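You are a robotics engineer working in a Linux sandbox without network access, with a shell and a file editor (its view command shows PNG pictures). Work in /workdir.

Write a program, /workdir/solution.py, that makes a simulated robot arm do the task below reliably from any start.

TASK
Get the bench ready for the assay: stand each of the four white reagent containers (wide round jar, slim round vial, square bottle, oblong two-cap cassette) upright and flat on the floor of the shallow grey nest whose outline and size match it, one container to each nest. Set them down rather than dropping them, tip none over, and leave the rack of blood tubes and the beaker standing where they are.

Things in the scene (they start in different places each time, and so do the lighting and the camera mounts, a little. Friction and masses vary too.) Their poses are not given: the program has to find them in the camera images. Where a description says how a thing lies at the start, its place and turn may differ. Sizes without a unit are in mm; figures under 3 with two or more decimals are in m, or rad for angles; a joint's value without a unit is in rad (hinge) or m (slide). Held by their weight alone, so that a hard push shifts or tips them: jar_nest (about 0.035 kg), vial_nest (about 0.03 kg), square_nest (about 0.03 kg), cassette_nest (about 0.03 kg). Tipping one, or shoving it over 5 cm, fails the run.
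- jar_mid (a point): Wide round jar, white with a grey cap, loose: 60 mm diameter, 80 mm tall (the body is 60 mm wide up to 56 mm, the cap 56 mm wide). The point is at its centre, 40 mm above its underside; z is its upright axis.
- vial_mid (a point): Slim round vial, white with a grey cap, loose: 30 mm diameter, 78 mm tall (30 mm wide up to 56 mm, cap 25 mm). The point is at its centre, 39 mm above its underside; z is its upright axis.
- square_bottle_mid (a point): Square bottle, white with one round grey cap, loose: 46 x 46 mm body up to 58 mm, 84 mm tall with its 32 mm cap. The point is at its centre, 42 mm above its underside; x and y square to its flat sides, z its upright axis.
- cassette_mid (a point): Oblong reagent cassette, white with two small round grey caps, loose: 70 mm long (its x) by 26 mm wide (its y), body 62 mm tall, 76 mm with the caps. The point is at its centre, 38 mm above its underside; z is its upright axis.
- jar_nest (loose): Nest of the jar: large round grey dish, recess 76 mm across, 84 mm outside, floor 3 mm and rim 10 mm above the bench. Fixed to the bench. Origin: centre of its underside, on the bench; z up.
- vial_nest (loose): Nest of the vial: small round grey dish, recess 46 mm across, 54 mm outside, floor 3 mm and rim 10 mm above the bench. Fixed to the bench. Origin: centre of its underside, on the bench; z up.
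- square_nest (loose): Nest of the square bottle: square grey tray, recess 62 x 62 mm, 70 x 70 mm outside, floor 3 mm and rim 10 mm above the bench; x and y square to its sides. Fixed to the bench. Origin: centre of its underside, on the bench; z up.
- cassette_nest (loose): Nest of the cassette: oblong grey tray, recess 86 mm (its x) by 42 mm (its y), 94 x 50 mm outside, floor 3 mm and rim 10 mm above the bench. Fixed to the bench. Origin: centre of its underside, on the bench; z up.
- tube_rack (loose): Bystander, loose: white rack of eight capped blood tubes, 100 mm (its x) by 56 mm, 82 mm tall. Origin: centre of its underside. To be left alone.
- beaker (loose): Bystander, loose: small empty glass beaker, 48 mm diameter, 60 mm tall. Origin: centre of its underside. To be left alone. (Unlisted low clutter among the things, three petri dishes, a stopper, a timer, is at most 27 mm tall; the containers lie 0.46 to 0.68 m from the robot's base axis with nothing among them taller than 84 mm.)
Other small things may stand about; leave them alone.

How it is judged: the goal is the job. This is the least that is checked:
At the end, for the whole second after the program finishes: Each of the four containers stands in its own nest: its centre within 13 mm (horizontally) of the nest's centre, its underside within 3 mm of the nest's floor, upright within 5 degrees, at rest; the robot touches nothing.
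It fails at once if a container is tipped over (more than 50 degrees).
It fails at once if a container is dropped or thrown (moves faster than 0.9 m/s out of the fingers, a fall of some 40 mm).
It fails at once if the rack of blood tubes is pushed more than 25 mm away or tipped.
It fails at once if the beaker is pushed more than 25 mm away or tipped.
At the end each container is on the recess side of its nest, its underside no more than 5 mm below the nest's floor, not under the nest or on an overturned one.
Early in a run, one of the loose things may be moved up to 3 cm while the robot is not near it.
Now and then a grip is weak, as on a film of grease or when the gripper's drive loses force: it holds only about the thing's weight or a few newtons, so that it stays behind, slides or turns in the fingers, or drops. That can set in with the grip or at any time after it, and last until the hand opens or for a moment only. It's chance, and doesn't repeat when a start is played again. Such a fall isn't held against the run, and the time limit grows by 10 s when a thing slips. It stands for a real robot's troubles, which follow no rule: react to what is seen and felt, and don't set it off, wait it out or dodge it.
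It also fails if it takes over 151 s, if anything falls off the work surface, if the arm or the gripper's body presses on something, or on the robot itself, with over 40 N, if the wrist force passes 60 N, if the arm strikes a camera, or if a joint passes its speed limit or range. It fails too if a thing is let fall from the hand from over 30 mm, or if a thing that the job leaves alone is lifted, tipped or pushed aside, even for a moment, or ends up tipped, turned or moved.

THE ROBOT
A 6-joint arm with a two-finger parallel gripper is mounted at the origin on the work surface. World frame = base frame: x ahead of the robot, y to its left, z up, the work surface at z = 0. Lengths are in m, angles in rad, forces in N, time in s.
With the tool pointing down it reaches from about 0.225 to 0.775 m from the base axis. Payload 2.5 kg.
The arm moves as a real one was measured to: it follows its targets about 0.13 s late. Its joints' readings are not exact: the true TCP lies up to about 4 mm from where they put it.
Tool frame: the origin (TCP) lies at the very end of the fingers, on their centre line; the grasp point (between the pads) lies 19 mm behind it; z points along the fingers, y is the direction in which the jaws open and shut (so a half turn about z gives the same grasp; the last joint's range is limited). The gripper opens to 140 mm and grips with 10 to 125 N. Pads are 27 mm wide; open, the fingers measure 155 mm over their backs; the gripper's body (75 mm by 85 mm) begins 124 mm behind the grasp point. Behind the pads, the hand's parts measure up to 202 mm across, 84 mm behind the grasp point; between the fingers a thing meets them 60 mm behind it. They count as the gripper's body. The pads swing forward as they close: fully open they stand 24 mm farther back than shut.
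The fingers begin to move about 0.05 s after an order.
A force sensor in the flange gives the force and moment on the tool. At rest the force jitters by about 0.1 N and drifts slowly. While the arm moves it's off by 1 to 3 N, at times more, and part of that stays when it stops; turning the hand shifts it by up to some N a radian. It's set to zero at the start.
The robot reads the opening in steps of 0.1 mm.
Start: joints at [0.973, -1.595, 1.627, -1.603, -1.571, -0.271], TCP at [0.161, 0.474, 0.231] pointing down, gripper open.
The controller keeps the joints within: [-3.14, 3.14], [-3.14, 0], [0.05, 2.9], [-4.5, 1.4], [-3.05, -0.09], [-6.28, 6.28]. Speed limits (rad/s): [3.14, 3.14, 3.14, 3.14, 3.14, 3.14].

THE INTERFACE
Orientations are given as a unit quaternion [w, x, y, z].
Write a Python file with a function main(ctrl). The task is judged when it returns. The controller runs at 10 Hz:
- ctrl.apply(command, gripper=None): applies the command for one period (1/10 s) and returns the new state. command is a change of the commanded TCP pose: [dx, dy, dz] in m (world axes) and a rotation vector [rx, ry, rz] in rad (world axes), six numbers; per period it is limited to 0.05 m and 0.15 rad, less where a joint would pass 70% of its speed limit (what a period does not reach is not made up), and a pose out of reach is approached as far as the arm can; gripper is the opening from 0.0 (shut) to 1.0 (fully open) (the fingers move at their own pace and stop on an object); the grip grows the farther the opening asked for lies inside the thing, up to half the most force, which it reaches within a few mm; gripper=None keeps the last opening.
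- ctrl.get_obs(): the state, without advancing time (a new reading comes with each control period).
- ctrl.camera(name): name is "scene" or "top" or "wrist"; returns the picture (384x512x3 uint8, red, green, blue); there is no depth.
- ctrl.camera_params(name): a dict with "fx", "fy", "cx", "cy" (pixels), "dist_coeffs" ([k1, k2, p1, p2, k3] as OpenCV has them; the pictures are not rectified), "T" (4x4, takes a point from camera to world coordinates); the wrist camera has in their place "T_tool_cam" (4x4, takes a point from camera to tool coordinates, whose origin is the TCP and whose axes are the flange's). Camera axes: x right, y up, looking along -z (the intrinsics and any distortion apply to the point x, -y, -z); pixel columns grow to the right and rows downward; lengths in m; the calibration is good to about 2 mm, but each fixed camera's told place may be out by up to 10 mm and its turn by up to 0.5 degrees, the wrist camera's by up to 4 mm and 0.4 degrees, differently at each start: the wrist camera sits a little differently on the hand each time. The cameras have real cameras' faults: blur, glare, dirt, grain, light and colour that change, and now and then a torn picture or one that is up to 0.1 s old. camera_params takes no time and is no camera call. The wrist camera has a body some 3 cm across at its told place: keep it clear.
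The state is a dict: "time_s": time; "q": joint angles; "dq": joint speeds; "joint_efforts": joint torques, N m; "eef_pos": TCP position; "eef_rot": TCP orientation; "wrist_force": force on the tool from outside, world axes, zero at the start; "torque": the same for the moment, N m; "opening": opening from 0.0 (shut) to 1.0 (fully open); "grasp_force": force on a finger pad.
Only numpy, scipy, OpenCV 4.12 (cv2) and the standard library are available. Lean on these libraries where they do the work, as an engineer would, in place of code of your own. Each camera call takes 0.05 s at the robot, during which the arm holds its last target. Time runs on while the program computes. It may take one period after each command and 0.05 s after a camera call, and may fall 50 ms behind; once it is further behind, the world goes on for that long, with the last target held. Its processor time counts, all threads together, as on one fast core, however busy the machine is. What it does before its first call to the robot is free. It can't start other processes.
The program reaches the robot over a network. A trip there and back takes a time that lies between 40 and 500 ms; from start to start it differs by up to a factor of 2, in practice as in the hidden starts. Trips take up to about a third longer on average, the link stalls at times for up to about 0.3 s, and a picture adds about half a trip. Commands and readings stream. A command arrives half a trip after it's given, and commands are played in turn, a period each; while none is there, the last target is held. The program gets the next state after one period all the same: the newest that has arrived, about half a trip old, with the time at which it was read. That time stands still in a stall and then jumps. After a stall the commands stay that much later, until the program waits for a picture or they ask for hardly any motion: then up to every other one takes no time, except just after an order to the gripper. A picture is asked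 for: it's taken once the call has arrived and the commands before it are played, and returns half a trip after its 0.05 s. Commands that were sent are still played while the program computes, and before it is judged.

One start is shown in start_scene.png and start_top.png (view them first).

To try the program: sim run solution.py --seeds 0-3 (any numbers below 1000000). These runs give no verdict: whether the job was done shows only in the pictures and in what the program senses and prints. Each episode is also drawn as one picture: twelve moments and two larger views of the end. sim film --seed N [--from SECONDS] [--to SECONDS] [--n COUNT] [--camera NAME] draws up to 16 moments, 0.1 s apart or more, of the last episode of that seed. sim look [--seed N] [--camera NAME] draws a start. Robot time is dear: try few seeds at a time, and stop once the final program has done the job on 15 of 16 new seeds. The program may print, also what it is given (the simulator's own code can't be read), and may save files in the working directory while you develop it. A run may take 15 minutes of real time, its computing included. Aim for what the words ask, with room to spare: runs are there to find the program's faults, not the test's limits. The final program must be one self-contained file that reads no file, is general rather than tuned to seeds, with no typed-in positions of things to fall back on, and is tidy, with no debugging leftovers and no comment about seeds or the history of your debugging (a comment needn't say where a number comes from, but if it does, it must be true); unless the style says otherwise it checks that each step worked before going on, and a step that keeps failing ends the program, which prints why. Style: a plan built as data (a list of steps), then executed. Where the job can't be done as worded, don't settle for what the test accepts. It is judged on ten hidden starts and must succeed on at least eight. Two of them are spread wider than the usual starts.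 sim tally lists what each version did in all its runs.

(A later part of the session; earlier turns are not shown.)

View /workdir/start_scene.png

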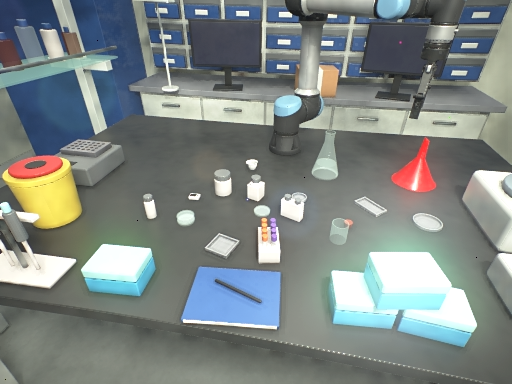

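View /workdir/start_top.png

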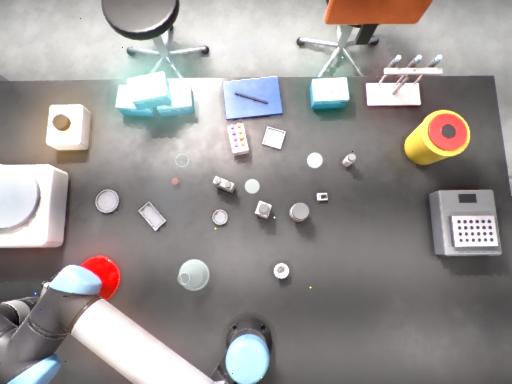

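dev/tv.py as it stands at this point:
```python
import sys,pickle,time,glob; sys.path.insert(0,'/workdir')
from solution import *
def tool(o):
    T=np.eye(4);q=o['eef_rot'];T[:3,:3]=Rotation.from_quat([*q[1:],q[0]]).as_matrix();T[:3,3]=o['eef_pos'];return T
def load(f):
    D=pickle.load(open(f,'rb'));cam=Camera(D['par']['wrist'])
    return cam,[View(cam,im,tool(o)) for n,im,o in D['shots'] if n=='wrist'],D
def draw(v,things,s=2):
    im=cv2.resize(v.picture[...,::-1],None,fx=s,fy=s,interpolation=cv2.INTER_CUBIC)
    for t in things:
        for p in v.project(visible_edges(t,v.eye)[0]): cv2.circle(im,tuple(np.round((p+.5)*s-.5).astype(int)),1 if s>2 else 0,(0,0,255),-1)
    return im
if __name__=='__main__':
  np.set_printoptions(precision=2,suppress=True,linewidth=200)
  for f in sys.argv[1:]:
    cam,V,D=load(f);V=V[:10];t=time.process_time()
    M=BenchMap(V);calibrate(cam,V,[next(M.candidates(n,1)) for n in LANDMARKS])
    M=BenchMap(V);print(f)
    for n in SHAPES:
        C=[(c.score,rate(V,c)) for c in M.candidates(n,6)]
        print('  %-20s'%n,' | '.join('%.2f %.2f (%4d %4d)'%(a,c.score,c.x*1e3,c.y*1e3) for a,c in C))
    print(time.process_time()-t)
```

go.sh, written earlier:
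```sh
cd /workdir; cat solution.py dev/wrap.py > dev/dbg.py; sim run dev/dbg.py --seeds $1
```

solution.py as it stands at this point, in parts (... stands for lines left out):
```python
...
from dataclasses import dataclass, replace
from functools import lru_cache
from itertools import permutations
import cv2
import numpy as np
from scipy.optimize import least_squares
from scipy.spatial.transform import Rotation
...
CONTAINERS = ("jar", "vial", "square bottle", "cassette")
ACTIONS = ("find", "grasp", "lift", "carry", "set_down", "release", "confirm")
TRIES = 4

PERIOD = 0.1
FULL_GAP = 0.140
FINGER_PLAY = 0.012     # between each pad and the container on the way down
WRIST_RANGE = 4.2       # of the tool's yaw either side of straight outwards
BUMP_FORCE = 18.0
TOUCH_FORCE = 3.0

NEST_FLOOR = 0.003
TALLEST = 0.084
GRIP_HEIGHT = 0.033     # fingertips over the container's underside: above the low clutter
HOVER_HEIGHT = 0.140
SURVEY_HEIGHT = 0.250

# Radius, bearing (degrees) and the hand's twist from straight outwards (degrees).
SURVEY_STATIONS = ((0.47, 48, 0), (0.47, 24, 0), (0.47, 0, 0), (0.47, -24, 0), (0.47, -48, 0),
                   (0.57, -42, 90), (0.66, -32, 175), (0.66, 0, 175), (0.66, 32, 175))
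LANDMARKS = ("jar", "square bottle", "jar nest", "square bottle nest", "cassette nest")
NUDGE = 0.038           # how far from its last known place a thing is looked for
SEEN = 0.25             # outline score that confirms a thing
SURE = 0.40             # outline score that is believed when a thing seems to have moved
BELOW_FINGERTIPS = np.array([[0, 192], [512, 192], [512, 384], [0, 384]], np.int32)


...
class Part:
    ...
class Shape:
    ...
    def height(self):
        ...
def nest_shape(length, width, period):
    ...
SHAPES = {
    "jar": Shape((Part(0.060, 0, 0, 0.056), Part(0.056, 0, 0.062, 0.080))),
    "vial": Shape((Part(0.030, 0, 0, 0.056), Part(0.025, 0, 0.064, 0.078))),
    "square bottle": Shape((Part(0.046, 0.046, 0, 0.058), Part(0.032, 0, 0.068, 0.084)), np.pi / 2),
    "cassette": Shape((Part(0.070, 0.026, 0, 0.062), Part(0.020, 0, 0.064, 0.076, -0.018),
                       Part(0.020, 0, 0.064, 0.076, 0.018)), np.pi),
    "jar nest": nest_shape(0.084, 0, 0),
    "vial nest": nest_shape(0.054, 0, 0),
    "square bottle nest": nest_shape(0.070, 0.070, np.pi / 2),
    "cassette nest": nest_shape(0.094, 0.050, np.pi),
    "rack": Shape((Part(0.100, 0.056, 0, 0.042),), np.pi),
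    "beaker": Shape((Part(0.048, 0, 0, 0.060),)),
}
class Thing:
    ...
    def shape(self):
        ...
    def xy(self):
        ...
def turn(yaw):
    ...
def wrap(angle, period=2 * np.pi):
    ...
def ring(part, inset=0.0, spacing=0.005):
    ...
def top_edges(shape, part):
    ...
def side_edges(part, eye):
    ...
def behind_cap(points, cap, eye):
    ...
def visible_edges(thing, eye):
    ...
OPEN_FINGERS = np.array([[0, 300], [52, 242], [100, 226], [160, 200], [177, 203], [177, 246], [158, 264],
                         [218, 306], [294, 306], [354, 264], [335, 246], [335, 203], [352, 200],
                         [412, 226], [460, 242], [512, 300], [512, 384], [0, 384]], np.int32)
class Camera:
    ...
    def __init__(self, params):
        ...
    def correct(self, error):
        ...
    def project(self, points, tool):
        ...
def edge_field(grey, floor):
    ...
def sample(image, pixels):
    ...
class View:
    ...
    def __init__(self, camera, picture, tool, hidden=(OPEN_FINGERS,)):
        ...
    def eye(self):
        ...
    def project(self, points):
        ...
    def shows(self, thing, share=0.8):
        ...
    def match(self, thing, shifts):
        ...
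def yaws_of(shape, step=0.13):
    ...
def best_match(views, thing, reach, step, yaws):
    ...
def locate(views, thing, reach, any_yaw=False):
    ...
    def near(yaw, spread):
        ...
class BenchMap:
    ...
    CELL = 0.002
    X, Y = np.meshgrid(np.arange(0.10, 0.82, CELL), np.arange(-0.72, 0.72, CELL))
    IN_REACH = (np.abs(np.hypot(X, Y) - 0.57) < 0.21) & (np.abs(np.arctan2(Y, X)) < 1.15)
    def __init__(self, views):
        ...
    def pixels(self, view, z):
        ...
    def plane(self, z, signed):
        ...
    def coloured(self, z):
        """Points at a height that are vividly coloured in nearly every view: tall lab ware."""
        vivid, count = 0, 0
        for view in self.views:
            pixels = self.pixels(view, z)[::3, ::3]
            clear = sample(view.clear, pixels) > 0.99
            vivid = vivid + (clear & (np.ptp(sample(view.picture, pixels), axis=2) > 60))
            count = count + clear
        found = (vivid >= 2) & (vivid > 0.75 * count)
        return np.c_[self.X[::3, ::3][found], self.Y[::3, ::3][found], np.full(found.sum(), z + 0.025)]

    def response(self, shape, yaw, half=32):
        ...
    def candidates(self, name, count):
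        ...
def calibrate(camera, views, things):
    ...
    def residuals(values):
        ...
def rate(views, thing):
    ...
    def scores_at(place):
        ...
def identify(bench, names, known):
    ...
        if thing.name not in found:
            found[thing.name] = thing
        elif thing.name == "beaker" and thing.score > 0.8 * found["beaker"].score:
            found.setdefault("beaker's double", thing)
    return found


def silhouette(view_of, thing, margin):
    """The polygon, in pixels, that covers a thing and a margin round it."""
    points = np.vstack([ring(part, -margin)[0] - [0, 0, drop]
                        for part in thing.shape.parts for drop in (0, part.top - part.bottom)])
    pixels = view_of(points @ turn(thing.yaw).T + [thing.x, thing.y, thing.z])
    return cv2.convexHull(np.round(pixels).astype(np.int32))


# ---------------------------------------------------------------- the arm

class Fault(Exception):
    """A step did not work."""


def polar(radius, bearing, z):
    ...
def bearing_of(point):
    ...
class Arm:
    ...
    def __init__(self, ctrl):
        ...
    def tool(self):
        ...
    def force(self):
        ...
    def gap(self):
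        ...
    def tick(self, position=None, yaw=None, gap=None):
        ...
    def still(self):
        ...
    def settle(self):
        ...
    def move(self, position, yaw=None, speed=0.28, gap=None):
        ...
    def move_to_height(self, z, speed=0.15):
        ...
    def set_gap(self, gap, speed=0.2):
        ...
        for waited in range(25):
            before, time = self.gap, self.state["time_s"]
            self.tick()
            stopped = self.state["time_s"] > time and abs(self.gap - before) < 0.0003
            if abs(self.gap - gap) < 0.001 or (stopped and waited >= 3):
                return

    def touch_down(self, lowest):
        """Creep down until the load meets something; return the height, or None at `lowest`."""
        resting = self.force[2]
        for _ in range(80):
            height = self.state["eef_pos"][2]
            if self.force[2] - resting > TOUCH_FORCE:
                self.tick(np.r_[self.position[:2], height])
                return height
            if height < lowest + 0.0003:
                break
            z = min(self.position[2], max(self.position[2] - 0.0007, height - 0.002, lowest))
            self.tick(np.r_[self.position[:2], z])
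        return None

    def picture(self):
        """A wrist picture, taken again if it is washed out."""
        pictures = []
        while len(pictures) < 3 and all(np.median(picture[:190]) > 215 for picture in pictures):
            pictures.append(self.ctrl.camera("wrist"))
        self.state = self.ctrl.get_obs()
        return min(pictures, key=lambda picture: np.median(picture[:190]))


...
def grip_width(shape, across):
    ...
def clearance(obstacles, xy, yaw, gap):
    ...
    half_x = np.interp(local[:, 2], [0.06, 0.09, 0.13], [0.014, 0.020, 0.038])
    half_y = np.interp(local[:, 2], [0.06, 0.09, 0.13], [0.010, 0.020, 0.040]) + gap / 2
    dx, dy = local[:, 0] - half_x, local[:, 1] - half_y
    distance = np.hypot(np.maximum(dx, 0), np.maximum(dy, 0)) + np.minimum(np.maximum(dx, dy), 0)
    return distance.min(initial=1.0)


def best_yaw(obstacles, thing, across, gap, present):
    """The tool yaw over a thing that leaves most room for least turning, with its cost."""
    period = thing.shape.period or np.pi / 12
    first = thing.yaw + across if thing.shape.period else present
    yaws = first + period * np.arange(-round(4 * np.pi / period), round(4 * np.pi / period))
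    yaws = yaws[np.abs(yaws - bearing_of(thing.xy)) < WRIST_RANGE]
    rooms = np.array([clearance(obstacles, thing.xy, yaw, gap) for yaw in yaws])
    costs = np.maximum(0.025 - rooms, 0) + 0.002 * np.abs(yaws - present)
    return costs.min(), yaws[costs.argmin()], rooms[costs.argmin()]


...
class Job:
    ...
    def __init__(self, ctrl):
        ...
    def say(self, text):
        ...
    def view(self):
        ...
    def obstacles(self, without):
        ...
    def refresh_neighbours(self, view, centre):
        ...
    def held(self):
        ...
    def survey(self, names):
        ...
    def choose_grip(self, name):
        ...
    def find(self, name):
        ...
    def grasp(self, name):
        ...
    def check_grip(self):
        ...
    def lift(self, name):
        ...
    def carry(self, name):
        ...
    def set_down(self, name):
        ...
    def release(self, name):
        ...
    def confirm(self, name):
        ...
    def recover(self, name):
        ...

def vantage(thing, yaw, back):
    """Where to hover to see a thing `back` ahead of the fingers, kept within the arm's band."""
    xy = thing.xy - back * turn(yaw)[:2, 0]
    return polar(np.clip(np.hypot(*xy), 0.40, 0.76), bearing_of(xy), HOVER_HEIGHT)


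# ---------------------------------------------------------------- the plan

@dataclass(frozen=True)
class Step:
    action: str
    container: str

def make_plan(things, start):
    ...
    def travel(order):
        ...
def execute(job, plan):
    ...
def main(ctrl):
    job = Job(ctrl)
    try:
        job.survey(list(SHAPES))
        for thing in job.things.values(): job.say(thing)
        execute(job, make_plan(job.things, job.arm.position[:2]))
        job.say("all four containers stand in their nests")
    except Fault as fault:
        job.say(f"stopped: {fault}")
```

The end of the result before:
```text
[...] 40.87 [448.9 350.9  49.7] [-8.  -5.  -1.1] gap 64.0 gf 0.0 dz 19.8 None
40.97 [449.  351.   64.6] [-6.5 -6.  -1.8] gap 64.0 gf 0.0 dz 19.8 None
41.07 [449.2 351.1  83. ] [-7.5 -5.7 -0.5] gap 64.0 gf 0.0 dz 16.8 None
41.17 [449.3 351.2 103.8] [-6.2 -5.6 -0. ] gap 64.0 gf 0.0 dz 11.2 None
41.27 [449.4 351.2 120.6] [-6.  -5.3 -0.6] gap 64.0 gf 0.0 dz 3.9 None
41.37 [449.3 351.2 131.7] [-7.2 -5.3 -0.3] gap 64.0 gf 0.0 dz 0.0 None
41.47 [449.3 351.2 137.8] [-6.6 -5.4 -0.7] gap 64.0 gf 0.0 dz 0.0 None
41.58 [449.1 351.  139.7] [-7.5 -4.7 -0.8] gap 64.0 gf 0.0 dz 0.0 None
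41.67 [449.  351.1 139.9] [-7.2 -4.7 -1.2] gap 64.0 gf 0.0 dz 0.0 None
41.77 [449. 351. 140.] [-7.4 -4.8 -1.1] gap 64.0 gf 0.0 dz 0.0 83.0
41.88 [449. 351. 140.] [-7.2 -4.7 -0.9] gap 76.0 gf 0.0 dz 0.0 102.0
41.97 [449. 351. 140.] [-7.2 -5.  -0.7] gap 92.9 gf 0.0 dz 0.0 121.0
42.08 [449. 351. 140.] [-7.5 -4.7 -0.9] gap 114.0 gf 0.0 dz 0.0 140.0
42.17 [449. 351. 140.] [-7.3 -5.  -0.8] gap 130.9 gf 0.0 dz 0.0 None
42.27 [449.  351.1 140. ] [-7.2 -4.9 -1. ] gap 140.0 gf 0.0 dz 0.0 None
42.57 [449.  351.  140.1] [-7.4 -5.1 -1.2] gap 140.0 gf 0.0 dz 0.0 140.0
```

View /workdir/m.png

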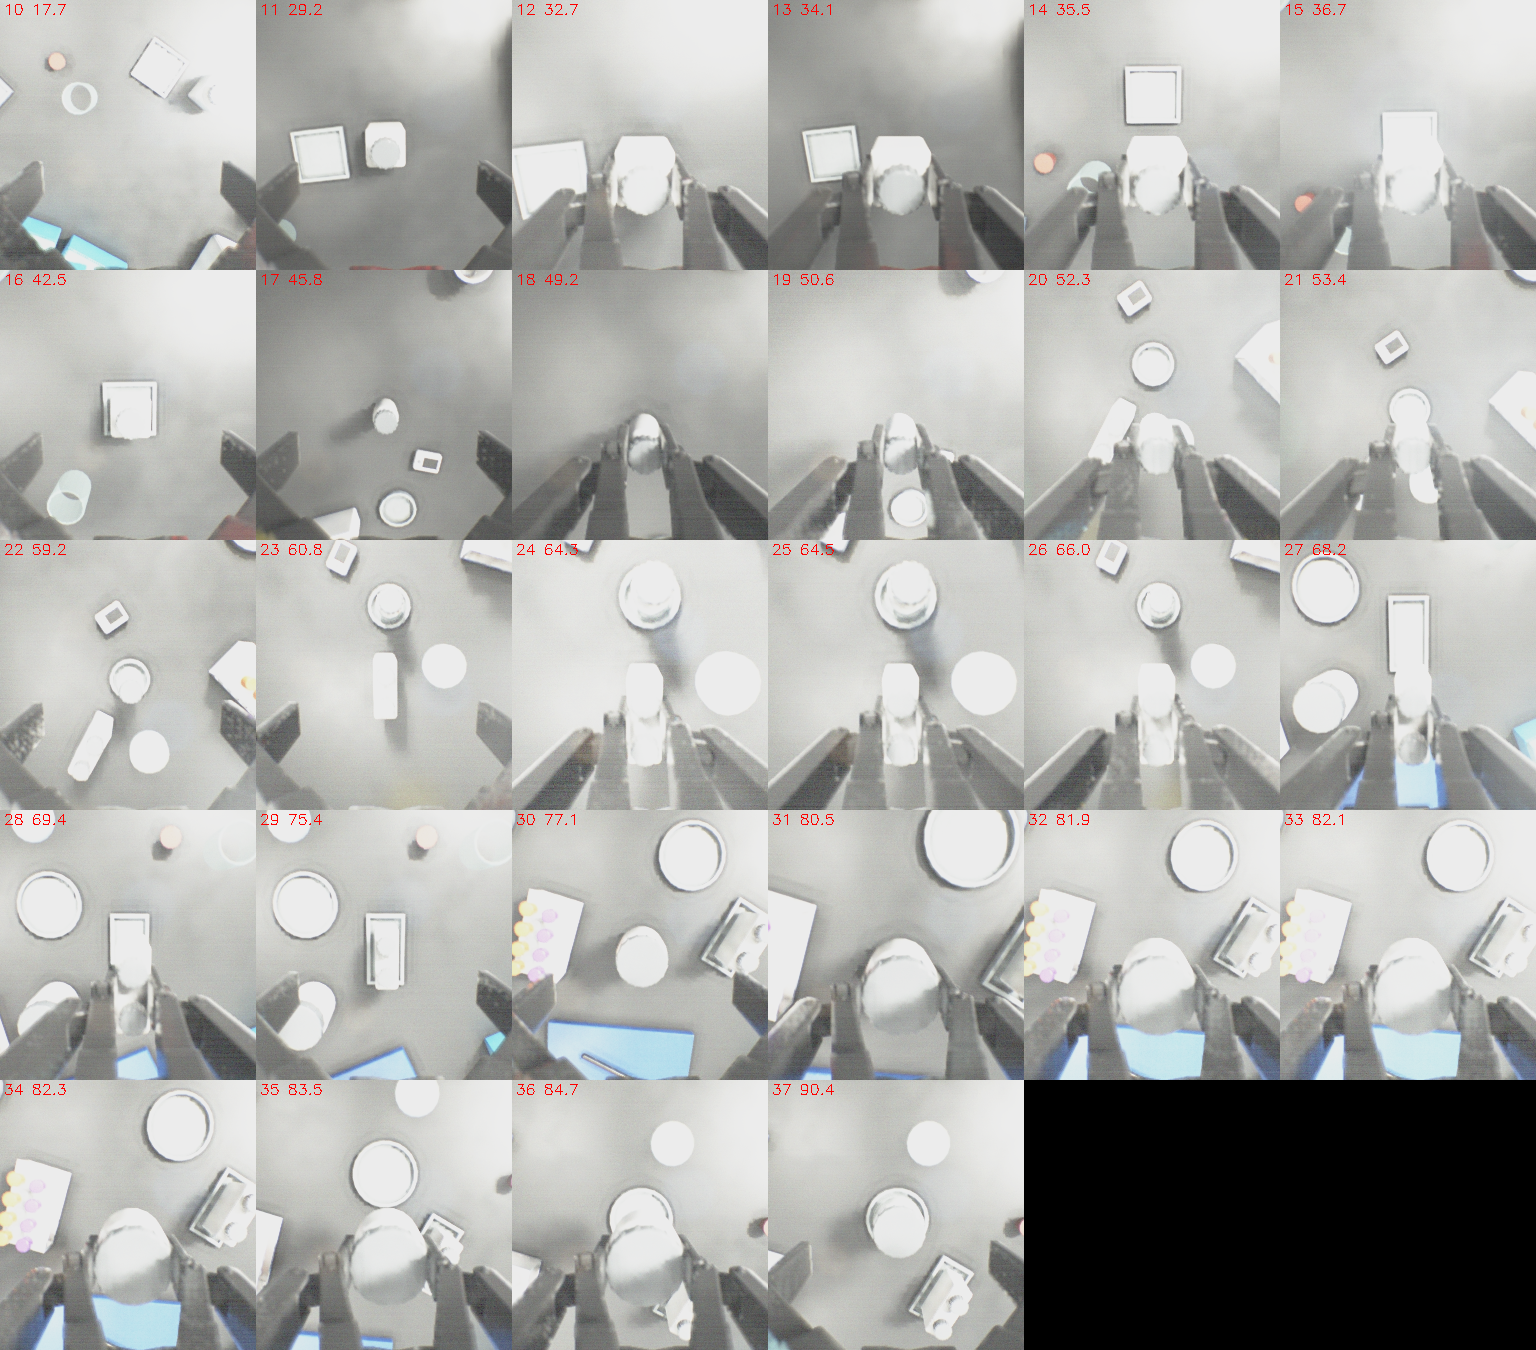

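```bash
cd /workdir; cat > dev/inhand.py <<'E'
import sys;sys.path.insert(0,'dev')
from tv import *
from itertools import product
c,V,D=load(sys.argv[1]);c.mount=D['mount']
for i,(n,im,o) in enumerate(D['shots']):
    g=o['opening']*.14
    if g>.065 or g<.015: continue
    name=min((('jar',.0563),('vial',.0266),('square bottle',.0437),('cassette',.0238)),key=lambda a:abs(a[1]-g))[0]
    T=tool(o);H=[]
    for s in(-1,1):
        P=np.array(list(product((-.016,.016),(s*g/2,s*(g/2+.04)),(.003,-.11))))
        H.append(cv2.convexHull(np.round(c.project(P@T[:3,:3].T+T[:3,3],T)).astype(np.int32)))
    v=View(c,im,T,H);yaw=bearing_of(T[:3,0])
    R=[best_match([v],Thing(name,T[0,3],T[1,3],yaw,T[2,3]-.033-dz),.003,.001,[yaw]) for dz in np.arange(-.003,.028,.003)]
    b=max(R,key=lambda r:r.score)
    print(i,'%.1f'%o['time_s'],name,' '.join('%.2f'%r.score for r in R),((b.xy-T[:2,3])@T[:2,:2]*1e3).round(1))
M=BenchMap(V[:11])
for z in(.04,.08,.12,.14,.16,.18,.2):
    P=M.coloured(z);print(z,len(P),[len(P[np.hypot(P[:,0]-.22,P[:,1]-.46)<.15])],sorted({(round(p[0],1),round(p[1],1)) for p in P.tolist()}))
E
python3 dev/inhand.py dev/runs/r1dd.pkl
```

```text
12 32.7 square bottle 0.27 0.30 0.30 0.29 0.27 0.25 0.23 0.19 0.15 0.14 0.12 [-1.   0.2]
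13 34.1 square bottle 0.33 0.36 0.37 0.37 0.35 0.31 0.29 0.28 0.23 0.18 0.14 [-1.7  1.4]
14 35.5 square bottle 0.26 0.27 0.29 0.29 0.27 0.26 0.27 0.23 0.18 0.15 0.11 [-1.9  1.2]
15 36.7 square bottle 0.13 0.13 0.14 0.15 0.14 0.13 0.13 0.11 0.09 0.07 0.06 [-2.7  2.4]
18 49.2 vial 0.34 0.39 0.41 0.40 0.37 0.34 0.25 0.21 0.18 0.15 0.12 [-0.7  2.1]
19 50.6 vial 0.31 0.33 0.32 0.29 0.26 0.24 0.21 0.20 0.20 0.16 0.12 [0.3 2. ]
20 52.3 vial 0.25 0.25 0.25 0.24 0.22 0.18 0.18 0.17 0.18 0.18 0.19 [1. 2.]
21 53.4 vial 0.14 0.14 0.15 0.15 0.15 0.13 0.11 0.07 0.07 0.07 0.08 [-1.8  2.4]
24 64.3 cassette 0.24 0.22 0.19 0.16 0.13 0.12 0.12 0.11 0.12 0.10 0.09 [-0.2  1. ]
25 64.5 cassette 0.28 0.27 0.24 0.20 0.17 0.15 0.15 0.13 0.14 0.11 0.10 [0. 0.]
26 66.0 cassette 0.26 0.24 0.20 0.17 0.15 0.13 0.12 0.11 0.10 0.08 0.06 [-0.2  1. ]
27 68.2 cassette 0.26 0.24 0.22 0.17 0.12 0.10 0.08 0.08 0.07 0.03 0.03 [-0.6  1.3]
28 69.4 cassette 0.22 0.20 0.19 0.15 0.10 0.09 0.07 0.07 0.05 0.04 0.04 [-0.6  1.3]
31 80.5 jar 0.39 0.41 0.38 0.35 0.30 0.27 0.25 0.25 0.25 0.27 0.28 [-0.2  1. ]
32 81.9 jar 0.33 0.35 0.33 0.29 0.24 0.22 0.20 0.20 0.20 0.20 0.21 [0.8 1.2]
33 82.1 jar 0.31 0.34 0.33 0.28 0.22 0.21 0.20 0.21 0.21 0.20 0.20 [0.8 1.2]
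34 82.3 jar 0.36 0.37 0.35 0.31 0.25 0.23 0.22 0.21 0.22 0.22 0.23 [-0.2  1. ]
35 83.5 jar 0.38 0.38 0.33 0.28 0.27 0.25 0.21 0.20 0.20 0.20 0.20 [0.8 1.2]
36 84.7 jar 0.29 0.32 0.29 0.25 0.23 0.20 0.21 0.19 0.18 0.18 0.18 [-0.2  1. ]
0.04 389 [336] [(0.1, 0.6), (0.2, 0.5), (0.2, 0.6), (0.3, 0.5), (0.3, 0.6), (0.8, -0.0), (0.8, 0.1), (0.8, 0.3), (0.8, 0.4)]
0.08 288 [192] [(0.1, 0.6), (0.2, 0.5), (0.2, 0.6), (0.3, 0.5), (0.7, -0.2), (0.8, -0.2), (0.8, -0.0), (0.8, 0.1)]
0.12 160 [87] [(0.2, 0.5), (0.3, 0.5), (0.7, -0.1), (0.7, -0.0), (0.7, 0.1), (0.8, -0.2), (0.8, -0.0), (0.8, 0.1)]
0.14 116 [66] [(0.2, 0.5), (0.3, 0.5), (0.7, -0.2), (0.7, -0.1), (0.7, -0.0), (0.7, 0.1), (0.8, -0.2), (0.8, -0.0)]
0.16 76 [46] [(0.2, 0.5), (0.3, 0.4), (0.7, -0.2), (0.7, -0.1), (0.7, -0.0), (0.7, 0.1)]
0.18 32 [19] [(0.2, 0.5), (0.3, 0.4), (0.7, -0.2), (0.7, -0.1), (0.7, -0.0)]
0.2 13 [7] [(0.2, 0.5), (0.7, -0.2), (0.7, -0.1), (0.7, 0.0)]
```

```bash
cd /workdir; python3 - <<'E'
s=open('solution.py').read()
s=s.replace('''        """Points at a height that are vividly coloured in nearly every view: tall lab ware."""''','''        """Points at a height that are vivid red or yellow in nearly every view: tall lab ware."""''')
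s=s.replace('''            vivid = vivid + (clear & (np.ptp(sample(view.picture, pixels), axis=2) > 60))
''','''            colour = sample(view.picture, pixels).astype(int)
            vivid = vivid + (clear & (colour[..., 0] - colour[..., 2] > 60))
''')
a=s.index('    def touch_down');b=s.index('    def picture')
s=s[:a]+'''    def touch_down(self, expected):
        """Creep down until the load meets something, or the hand is well past the expected height.

        The command never runs far ahead of the latest reading, which bounds the force of the
        contact however late the readings come.
        """
        resting, lowest = self.force[2], expected - 0.005
        for _ in range(150):
            height = self.state["eef_pos"][2]
            if self.force[2] - resting > TOUCH_FORCE or height < lowest + 0.0005:
                self.tick(np.r_[self.position[:2], height])
                return
            lead = 0.0035 if height > expected + 0.005 else 0.002
            z = np.clip(height - lead, self.position[2] - 0.35 * lead, self.position[2])
            self.tick(np.r_[self.position[:2], max(z, lowest)])
            if self.watch:
                self.watch()
        raise Fault("the hand does not come down")

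    def halt(self):
        """Stop where the arm is, taking the load off whatever it has met."""
        self.tick(self.position + np.clip(self.state["eef_pos"] - self.position, -0.025, 0.025))
        self.settle()

'''+s[b:]
a=s.index('def best_yaw');b=s.index('# ---------------------------------------------------------------- the plan')
s=s[:a]+'''def vantage(thing, yaw, back, aside=0.0, z=HOVER_HEIGHT):
    """Where to hover to see a thing `back` ahead of the fingers, kept within the arm's band."""
    xy = thing.xy + turn(yaw)[:2, :2] @ [-back, aside]
    return polar(np.clip(np.hypot(*xy), 0.41, 0.75), bearing_of(xy), z)


# ---------------------------------------------------------------- the steps

@dataclass
class Grip:
    """A container in the hand: how it was taken, and the gap that the fingers closed to."""
    thing: Thing
    yaw: float
    across: float
    gap: float

    @property
    def width(self):
        return grip_width(self.thing.shape, self.across)


class Job:
    """What is known about the bench and the hand, and the steps that a plan is made of."""

    def __init__(self, ctrl):
        self.arm = Arm(ctrl)
        self.camera = Camera(ctrl.camera_params("wrist"))
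        self.things = {}
        self.lab_ware = np.empty((0, 3))
        self.grip = None
        self.missing = set()

    def say(self, text):
        print(f"{self.arm.state['time_s']:6.1f} s  {text}")

    # Seeing

    def view(self):
        picture, tool = self.arm.picture(), self.arm.tool
        if not self.grip:
            return View(self.camera, picture, tool)
        return View(self.camera, picture, tool, (BELOW_FINGERTIPS, silhouette(self.camera, tool, self.held())))

    def survey(self, names):
        """Look over the bench from all survey stations and find the named things."""
        arm = self.arm
        arm.move(np.r_[arm.position[:2], SURVEY_HEIGHT], gap=FULL_GAP)
        views = [self.view()]
        for radius, bearing, twist in SURVEY_STATIONS:
            arm.move(polar(radius, np.radians(bearing), SURVEY_HEIGHT), np.radians(bearing + twist))
            views.append(self.view())
        if not self.things:
            rough = BenchMap(views)
            calibrate(self.camera, views, [next(rough.candidates(name, 1)) for name in LANDMARKS])
        bench = BenchMap(views)
        self.lab_ware = np.vstack([bench.coloured(z) for z in (0.04, 0.08, 0.12)])
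        found = identify(bench, names, [thing for thing in self.things.values() if thing.name not in names])
        self.things.update(found)
        self.missing = set(names) - set(found)
        for thing in found.values(): self.say(thing) #DBG
        if self.missing:
            raise Fault("not found on the bench: " + ", ".join(sorted(self.missing)))

    def sight(self, name, yaw, vantages):
        """Fix a thing's place from close by, trying further vantages while the pictures leave doubt."""
        thing, views = self.things[name], []
        for offsets in vantages:
            self.arm.move(vantage(thing, yaw, *offsets), yaw, gap=None if self.grip else FULL_GAP)
            if not self.grip and self.arm.gap < FULL_GAP - 0.002:
                self.arm.set_gap(FULL_GAP)
            views.append(self.view())
            seen = locate(views[-1:], thing, NUDGE, any_yaw=True)
            if seen.score < SURE and len(views) > 1:
                seen = locate(views, thing, NUDGE, any_yaw=True)
            self.say(f"{seen} {(seen.xy - thing.xy) * 1e3}") #DBG
            if seen.score > (SEEN if np.linalg.norm(seen.xy - thing.xy) < 0.005 else SURE):
                self.things[name] = seen
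                self.refresh_neighbours(views[-1], seen)
                return seen
        self.missing.add(name)
        raise Fault(f"the {name} is not where it was expected")

    def refresh_neighbours(self, view, centre):
        """Update the tall things near a place, in case one has been moved."""
        for key, thing in self.things.items():
            if (key in SHAPES and key != centre.name.removesuffix(" nest") and not thing.shape.rim
                    and np.linalg.norm(thing.xy - centre.xy) < 0.17 and view.shows(thing, 0.7)):
                seen = locate([view], thing, NUDGE)
                if seen.score > max(SURE, locate([view], thing, 0.004).score + 0.1):
                    self.say(f"moved {thing} {seen}") #DBG
                    self.things[key] = seen

    # Choosing how to turn the hand

    def obstacles(self, without):
        """Points round the tops of all that is tall enough to meet the fingers."""
        points = np.vstack([ring(thing.shape.parts[0])[0] @ turn(thing.yaw).T + [thing.x, thing.y, 0]
                            for thing in self.things.values() if thing.name != without and not thing.shape.rim])
        points[:, 2] = TALLEST
        return points

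    def best_yaw(self, thing, across, present):
        """Cost, yaw and finger room of the best way to turn the hand over a container or its nest."""
        container = thing.name.removesuffix(" nest")
        obstacles, gap = self.obstacles(container), grip_width(SHAPES[container], across) + 2 * FINGER_PLAY
        period = thing.shape.period or np.pi / 12
        first = thing.yaw + across if thing.shape.period else present
        options = []
        for yaw in first + period * np.arange(-round(4 * np.pi / period), round(4 * np.pi / period)):
            if abs(yaw - bearing_of(thing.xy)) > WRIST_RANGE:
                continue
            room = clearance(obstacles, thing.xy, yaw, gap)
            lookout = thing.xy - (NEST_VANTAGES[0][0] if thing.shape.rim else 0) * turn(yaw)[:2, 0]
            wide_room = min(clearance(self.lab_ware, xy, yaw, gap) for xy in (thing.xy, lookout))
            cost = (max(0.025 - room, 0) + 0.3 * max(0.04 - wide_room, 0) + 0.002 * abs(yaw - present)
                    + 0.1 * max(abs(np.hypot(*lookout) - 0.58) - 0.16, 0))
            options.append((cost, yaw, room))
        return min(options)

    def choose_grip(self, name):
        """The tool's turn on the container, its yaw and the finger room, to suit the nest as well."""
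        thing, options = self.things[name], []
        for across in (0.0, np.pi / 2) if thing.shape.period == np.pi else (0.0,):
            cost, yaw, room = self.best_yaw(thing, across, self.arm.yaw)
            cost += self.best_yaw(self.things[name + " nest"], across, yaw)[0] + 0.01 * across
            options.append((cost, across, yaw, room))
        return min(options)[1:]

    # Holding

    def held(self):
        """The container in the hand, placed in the world."""
        x, y, z = self.arm.state["eef_pos"]
        return replace(self.grip.thing, x=x, y=y, z=z - GRIP_HEIGHT, yaw=self.arm.yaw - self.grip.across)

    def check_held(self):
        if self.arm.gap < 0.012:
            fallen = self.held()
            self.things[fallen.name] = replace(fallen, z=0.0)
            self.grip = None
            raise Fault(f"the {fallen.name} slipped from the fingers")

    def check_firm(self):
        self.check_held()
        if self.arm.state["grasp_force"] < FIRM_GRIP or self.arm.gap < self.grip.gap - 0.002:
            raise Fault("the grip is weak")

    def lower(self, floor):
        """Set the held container on a floor, feeling for it from as far up as it may have slid."""
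        arm, thing = self.arm, self.grip.thing
        by_the_cap = arm.gap < self.grip.gap - 0.002
        slide = (thing.shape.height if by_the_cap else thing.shape.parts[0].top) - GRIP_HEIGHT
        arm.move_to_height(min(arm.position[2], floor + GRIP_HEIGHT + slide + 0.003))
        arm.touch_down(floor + GRIP_HEIGHT)
        self.say(f"touch {arm.position[2]*1e3:.1f} gap {arm.gap*1e3:.1f} gf {arm.state['grasp_force']:.0f}") #DBG
        self.things[thing.name] = replace(self.held(), z=floor)

    # The steps of a plan

    def find(self, name):
        if self.missing:
            self.survey(sorted(self.missing))
        self.sight(name, self.choose_grip(name)[1], CONTAINER_VANTAGES)

    def grasp(self, name):
        arm, thing = self.arm, self.things[name]
        across, yaw, room = self.choose_grip(name)
        width, play = grip_width(thing.shape, across), FINGER_PLAY + min(room - 0.004, 0)
        if play < 0.003:
            raise Fault(f"no room for the fingers round the {name}")
        arm.move(np.r_[thing.xy, HOVER_HEIGHT], yaw, gap=width + 2 * play)
        arm.set_gap(width + 2 * play)
        arm.move_to_height(thing.z + GRIP_HEIGHT, speed=0.1)
        arm.set_gap(width - 0.010, speed=0.04)
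        self.say(f"room {room:.3f} gap {arm.gap:.4f} force {arm.state['grasp_force']:.1f}") #DBG
        if not -0.007 < arm.gap - width < 0.003:
            raise Fault(f"the fingers did not close on the {name}")
        self.grip = Grip(thing, yaw, across, arm.gap)
        arm.tick(gap=0.0)
        self.check_firm()

    def lift(self, name):
        self.arm.watch = self.check_firm
        self.arm.move_to_height(HOVER_HEIGHT)
        self.arm.watch = self.check_held

    def carry(self, name):
        """Bring the container over its nest, finding the nest afresh just before."""
        arm, key, across = self.arm, name + " nest", self.grip.across
        nest = self.sight(key, self.best_yaw(self.things[key], across, arm.yaw)[1], NEST_VANTAGES)
        arm.move(np.r_[nest.xy, HOVER_HEIGHT], self.best_yaw(nest, across, arm.yaw)[1])

    def set_down(self, name):
        self.lower(NEST_FLOOR)

    def release(self, name):
        arm, gap = self.arm, self.grip.width + 0.016
        arm.watch = self.grip = None
        arm.set_gap(gap, speed=0.06)
        if arm.gap < gap - 0.004:
            raise Fault("the fingers did not open")
        arm.move_to_height(HOVER_HEIGHT)

    def confirm(self, name):
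        seen, nest = self.sight(name, self.arm.yaw, CONTAINER_VANTAGES), self.things[name + " nest"]
        miss = np.linalg.norm(seen.xy - nest.xy)
        if miss > 0.008:
            raise Fault(f"the {name} stands {miss * 1000:.0f} mm from the middle of its nest")
        self.say(f"the {name} stands in its nest, {miss * 1000:.1f} mm from the middle")

    def recover(self, name):
        """After a fault, put back what is held and clear the hand, ready to start over."""
        arm = self.arm
        arm.watch = None
        arm.halt()
        if self.grip:
            origin = self.grip.thing
            if np.linalg.norm(arm.position[:2] - origin.xy) > 0.003:
                arm.move_to_height(HOVER_HEIGHT)
                arm.move(np.r_[origin.xy, HOVER_HEIGHT], self.grip.yaw)
            self.lower(origin.z)
            self.release(name)
        elif arm.position[2] < HOVER_HEIGHT - 0.001:
            if arm.gap < 0.012 or arm.state["grasp_force"] > 0:
                arm.set_gap(arm.gap + 0.016, speed=0.06)
            arm.move_to_height(HOVER_HEIGHT)


'''+s[b:]
a=s.index('def silhouette');b=s.index('# ---------------------------------------------------------------- the arm')
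s=s[:a]+'''def silhouette(camera, tool, thing, margin=0.004):
    """The polygon, in pixels, that covers a thing and a margin round it."""
    points = np.vstack([ring(part, -margin)[0] - [0, 0, drop]
                        for part in thing.shape.parts for drop in (0, part.top - part.bottom)])
    pixels = camera.project(points @ turn(thing.yaw).T + [thing.x, thing.y, thing.z], tool)
    return cv2.convexHull(np.round(pixels).astype(np.int32))


'''+s[b:]
s=s.replace("        for thing in job.things.values(): job.say(thing)\n","")
s=s.replace("HOVER_HEIGHT = 0.140","HOVER_HEIGHT = 0.148").replace("TOUCH_FORCE = 3.0","TOUCH_FORCE = 3.5\nFIRM_GRIP = 30.0")
s=s.replace("LANDMARKS =",'''# Close looks: how far the hand stands back from the thing, how far aside, and its height.
CONTAINER_VANTAGES = ((0.0, 0.0, HOVER_HEIGHT), (0.09, 0.11, 0.21), (0.09, -0.11, 0.21))
NEST_VANTAGES = ((0.07, 0.0, HOVER_HEIGHT), (0.08, 0.08, 0.23), (0.08, -0.08, 0.23))
LANDMARKS =''')
s=s.replace("median(picture[:190]) > 215","median(picture[:190]) > 222")
open('solution.py','w').write(s)
E
sh dev/go.sh 10-13
```

```text
seed 10: ran (98.93 s, 9.38 s of it while the program computed)
  peaks (forces smoothed over 0.04 s; joint_speed as a share of its limit): {'wrist_N': 23.45, 'joint_speed': 0.45}
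  printed:
      17.8 s  rack(674.0 -6.5 170deg z0 s0.66)
      17.8 s  jar(556.5 402.0 0deg z0 s0.65)
      17.8 s  jar nest(682.0 239.0 0deg z0 s0.63)
      17.8 s  vial(410.0 -355.0 0deg z0 s0.63)
      17.8 s  vial nest(457.0 305.5 0deg z0 s0.63)
      17.8 s  cassette nest(613.5 -162.0 138deg z0 s0.61)
      17.8 s  square bottle nest(429.0 142.0 19deg z0 s0.61)
      17.8 s  square bottle(565.0 -424.5 38deg z0 s0.57)
      17.8 s  cassette(497.0 -163.0 44deg z0 s0.55)
      17.8 s  beaker(548.0 263.0 0deg z0 s0.66)
      28.2 s  jar(556.5 400.5 0deg z0 s0.55) [ 0.  -1.5]
      31.7 s  room 0.054 gap 0.0563 force 62.3
      35.4 s  jar nest(682.0 236.5 0deg z0 s0.73) [ 0.  -2.5]
      40.1 s  touch 36.8 gap 56.3 gf 64
      42.7 s  jar(681.3 236.5 0deg z3 s0.50) [-1.  0.]
      42.7 s  the jar stands in its nest, 0.7 mm from the middle
      45.1 s  cassette(497.0 -164.0 43deg z0 s0.59) [ 0. -1.]
      48.8 s  room 0.165 gap 0.0238 force 61.6
      52.7 s  cassette nest(613.5 -163.0 137deg z0 s0.79) [ 0. -1.]
      58.1 s  touch 36.6 gap 23.8 gf 62
      61.0 s  cassette(617.3 -166.1 137deg z3 s0.43) [ 3.5 -3. ]
      61.0 s  the cassette stands in its nest, 4.9 mm from the middle
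      62.7 s  square bottle(564.0 -424.5 37deg z0 s0.63) [-1.  0.]
      66.3 s  room 0.118 gap 0.0437 force 62.6
      71.1 s  square bottle nest(429.5 142.5 18deg z0 s0.74) [0.5 0.5]
      76.2 s  touch 36.0 gap 43.7 gf 64
      78.8 s  square bottle(429.6 143.0 17deg z3 s0.49) [-0.5  0.5]
      78.8 s  the square bottle stands in its nest, 0.5 mm from the middle
      81.5 s  vial(409.5 -355.0 0deg z0 s0.51) [-0.5  0. ]
      85.0 s  room 0.218 gap 0.0264 force 61.0
      90.0 s  vial nest(457.5 306.0 0deg z0 s0.71) [0.5 0.5]
      94.9 s  touch 36.4 gap 26.4 gf 62
      97.5 s  vial(456.4 306.6 0deg z3 s0.39) [-1.5  0.5]
      97.5 s  the vial stands in its nest, 1.3 mm from the middle
      97.5 s  all four containers stand in their nests
    dev/runs/rc301.pkl
seed 11: ran (117.97 s, 9.43 s of it while the program computed)
  peaks (forces smoothed over 0.04 s; joint_speed as a share of its limit): {'wrist_N': 23.16, 'joint_speed': 0.42}
  printed:
      17.0 s  cassette nest(534.0 -305.5 141deg z0 s0.64)
      17.0 s  vial nest(418.5 79.5 0deg z0 s0.61)
      17.0 s  jar nest(419.5 354.5 0deg z0 s0.61)
      17.0 s  square bottle nest(565.5 -173.5 52deg z0 s0.61)
      17.0 s  rack(702.5 -24.0 172deg z0 s0.60)
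      17.0 s  jar(543.0 83.0 0deg z0 s0.60)
      17.0 s  cassette(592.0 -66.0 71deg z0 s0.57)
      17.0 s  square bottle(488.5 445.5 22deg z0 s0.56)
      17.0 s  vial(339.5 -383.0 0deg z0 s0.47)
      17.0 s  beaker(549.0 265.0 0deg z0 s0.65)
      17.0 s  beaker(468.0 -17.5 0deg z0 s0.61)
      27.6 s  square bottle(489.0 445.0 22deg z0 s0.60) [ 0.5 -0.5]
      31.1 s  room 0.112 gap 0.0437 force 62.5
      35.8 s  square bottle nest(565.0 -174.5 52deg z0 s0.72) [-0.5 -1. ]
      40.9 s  touch 36.3 gap 43.7 gf 63
      43.8 s  square bottle(563.4 -174.8 52deg z3 s0.44) [-2.  0.]
      43.8 s  the square bottle stands in its nest, 1.6 mm from the middle
      45.1 s  cassette(591.0 -67.5 71deg z0 s0.50) [-1.  -1.5]
      48.6 s  room 0.023 gap 0.0238 force 61.8
      52.3 s  cassette nest(533.5 -306.5 142deg z0 s0.79) [-0.5 -1. ]
      57.9 s  touch 36.4 gap 23.8 gf 63
      60.7 s  cassette(533.0 -306.9 142deg z3 s0.53) [-1.  0.]
      60.7 s  the cassette stands in its nest, 0.7 mm from the middle
      62.4 s  vial(340.5 -384.5 0deg z0 s0.53) [ 1.  -1.5]
      66.0 s  room 0.132 gap 0.0266 force 61.0
      69.5 s  vial nest(419.5 78.5 0deg z0 s0.69) [ 1. -1.]
      73.8 s  touch 39.1 gap 26.0 gf 68
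      76.4 s  vial(418.9 78.8 0deg z3 s0.45) [-1.5  0.5]
      76.4 s  the vial stands in its nest, 0.6 mm from the middle
      77.8 s  jar(543.5 81.5 0deg z0 s0.56) [ 0.5 -1.5]
      81.2 s  room 0.041 gap 0.0564 force 62.2
      84.3 s  jar nest(420.0 354.0 0deg z0 s0.68) [ 0.5 -0.5]
      88.8 s  touch 36.6 gap 56.4 gf 64
      91.3 s  jar(407.4 350.2 0deg z3 s0.41) [-13.  -4.]
      91.3 s  confirm jar: the jar stands 13 mm from the middle of its nest
      92.2 s  jar(419.4 353.7 0deg z3 s0.46) [12.   3.5]
      95.8 s  room 0.098 gap 0.0564 force 62.3
      96.6 s  lift jar: the grip is weak
     100.0 s  touch 41.3 gap 55.6 gf 72
     102.7 s  jar(409.5 350.6 0deg z3 s0.42) [-11.   -3.5]
     106.2 s  room 0.107 gap 0.0563 force 61.7
     108.7 s  jar nest(422.0 352.5 0deg z0 s0.61) [ 2.  -1.5]
     112.6 s  touch 43.3 gap 56.2 gf 64
     115.3 s  jar(412.4 354.7 0deg z3 s0.38) [-10.   2.]
     116.7 s  jar(427.9 352.2 0deg z3 s0.46) [ 5.5 -0.5]
     116.7 s  the jar stands in its nest, 5.9 mm from the middle
     116.7 s  all four containers stand in their nests
    dev/runs/r1613.pkl
seed 12: ran (95.33 s, 9.36 s of it while the program computed)
  peaks (forces smoothed over 0.04 s; joint_speed as a share of its limit): {'wrist_N': 14.65, 'joint_speed': 0.39}
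  printed:
      16.9 s  rack(677.5 -16.5 168deg z0 s0.67)
      16.9 s  square bottle nest(573.0 299.0 64deg z0 s0.65)
      16.9 s  vial nest(697.5 162.5 0deg z0 s0.65)
      16.9 s  cassette nest(458.5 369.5 27deg z0 s0.63)
      16.9 s  jar nest(542.5 -251.0 0deg z0 s0.63)
      16.9 s  jar(491.0 -346.0 0deg z0 s0.62)
      16.9 s  vial(410.0 -202.0 0deg z0 s0.56)
      16.9 s  cassette(425.5 156.0 29deg z0 s0.54)
      16.9 s  square bottle(601.0 -383.0 22deg z0 s0.53)
      16.9 s  beaker(463.0 -32.5 0deg z0 s0.62)
      29.1 s  vial(411.0 -202.0 0deg z0 s0.52) [1. 0.]
      32.6 s  room 0.090 gap 0.0266 force 60.8
      36.9 s  vial nest(696.5 161.5 0deg z0 s0.73) [-1. -1.]
      41.9 s  touch 36.9 gap 26.6 gf 62
      44.6 s  vial(695.8 161.0 0deg z3 s0.48) [-1.  -0.5]
      44.6 s  the vial stands in its nest, 0.8 mm from the middle
      47.3 s  jar(490.0 -346.0 0deg z0 s0.49) [-1.  0.]
      50.7 s  room 0.056 gap 0.0564 force 62.1
      53.6 s  jar nest(542.0 -251.0 0deg z0 s0.72) [-0.5  0. ]
      58.2 s  touch 36.7 gap 56.3 gf 64
      60.4 s  jar(542.3 -250.7 0deg z3 s0.44) [0.  0.5]
      60.4 s  the jar stands in its nest, 0.4 mm from the middle
      61.8 s  square bottle(600.0 -383.0 21deg z0 s0.50) [-1.  0.]
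      65.3 s  room 0.061 gap 0.0437 force 62.7
      70.0 s  square bottle nest(572.5 298.0 64deg z0 s0.81) [-0.5 -1. ]
      75.0 s  touch 36.3 gap 43.7 gf 63
      77.6 s  square bottle(571.7 297.6 64deg z3 s0.63) [-1.  -0.5]
      77.6 s  the square bottle stands in its nest, 0.9 mm from the middle
      79.2 s  cassette(426.0 155.5 28deg z0 s0.59) [ 0.5 -0.5]
      82.8 s  room 0.121 gap 0.0238 force 61.4
      85.8 s  cassette nest(458.0 368.5 28deg z0 s0.85) [-0.5 -1. ]
      91.0 s  touch 36.5 gap 23.8 gf 62
      93.9 s  cassette(458.3 369.1 28deg z3 s0.55) [0.  0.5]
      93.9 s  the cassette stands in its nest, 0.7 mm from the middle
      93.9 s  all four containers stand in their nests
    dev/runs/r5e6d.pkl
seed 13: ran (97.89 s, 9.47 s of it while the program computed)
  peaks (forces smoothed over 0.04 s; joint_speed as a share of its limit): {'wrist_N': 17.57, 'joint_speed': 0.39}
  printed:
      17.6 s  rack(693.0 -12.0 4deg z0 s0.67)
      17.6 s  cassette nest(679.0 -188.0 8deg z0 s0.65)
      17.6 s  square bottle nest(416.5 -322.0 17deg z0 s0.65)
      17.6 s  vial nest(641.0 214.5 0deg z0 s0.61)
      17.6 s  jar(538.5 219.5 0deg z0 s0.59)
      17.6 s  jar nest(535.5 -49.5 0deg z0 s0.59)
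      17.6 s  cassette(582.5 -408.5 15deg z0 s0.57)
      17.6 s  vial(529.0 471.5 0deg z0 s0.56)
      17.6 s  square bottle(457.0 299.0 22deg z0 s0.56)
      17.6 s  beaker(600.5 289.0 0deg z0 s0.63)
      17.6 s  beaker(497.0 40.5 0deg z0 s0.53)
      28.6 s  vial(529.5 470.5 0deg z0 s0.42) [ 0.5 -1. ]
      32.1 s  room 0.114 gap 0.0266 force 61.5
      35.3 s  vial nest(641.0 212.5 0deg z0 s0.70) [ 0. -2.]
      40.5 s  touch 36.3 gap 26.6 gf 62
      43.5 s  vial(641.4 213.0 0deg z3 s0.50) [0.  0.5]
      43.5 s  the vial stands in its nest, 0.7 mm from the middle
      45.0 s  jar(539.0 218.5 0deg z0 s0.52) [ 0.5 -1. ]
      48.4 s  room 0.026 gap 0.0565 force 62.4
      51.6 s  jar nest(536.0 -51.5 0deg z0 s0.70) [ 0.5 -2. ]
      56.3 s  touch 36.7 gap 56.5 gf 64
      58.9 s  jar(525.3 -42.2 0deg z3 s0.37) [-11.    9.5]
      60.4 s  jar(536.3 -50.7 0deg z3 s0.46) [0. 1.]
      60.4 s  the jar stands in its nest, 0.9 mm from the middle
      62.7 s  square bottle(457.5 298.0 22deg z0 s0.60) [ 0.5 -1. ]
      66.5 s  room 0.064 gap 0.0437 force 62.6
      71.3 s  square bottle nest(416.5 -323.0 17deg z0 s0.77) [ 0. -1.]
      76.2 s  touch 36.5 gap 43.7 gf 64
      78.7 s  square bottle(416.3 -322.8 17deg z3 s0.62) [-0.5  0.5]
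      78.7 s  the square bottle stands in its nest, 0.2 mm from the middle
      81.1 s  cassette(581.5 -408.5 15deg z0 s0.56) [-1.  0.]
      84.7 s  room 0.114 gap 0.0238 force 62.0
      87.8 s  cassette nest(677.5 -188.5 9deg z0 s0.82) [-1.5 -0.5]
      93.3 s  touch 36.2 gap 23.8 gf 63
      96.5 s  cassette(677.4 -188.2 9deg z3 s0.53) [-0.5  0.5]
      96.5 s  the cassette stands in its nest, 0.4 mm from the middle
      96.5 s  all four containers stand in their nests
    dev/runs/rc4b3.pkl
seed 10 drawn, picture: /workdir/pics/film_12_10.png
seed 11 drawn, picture: /workdir/pics/film_12_11.png
seed 12 drawn, picture: /workdir/pics/film_12_12.png
seed 13 drawn, picture: /workdir/pics/film_12_13.png
4 run
```

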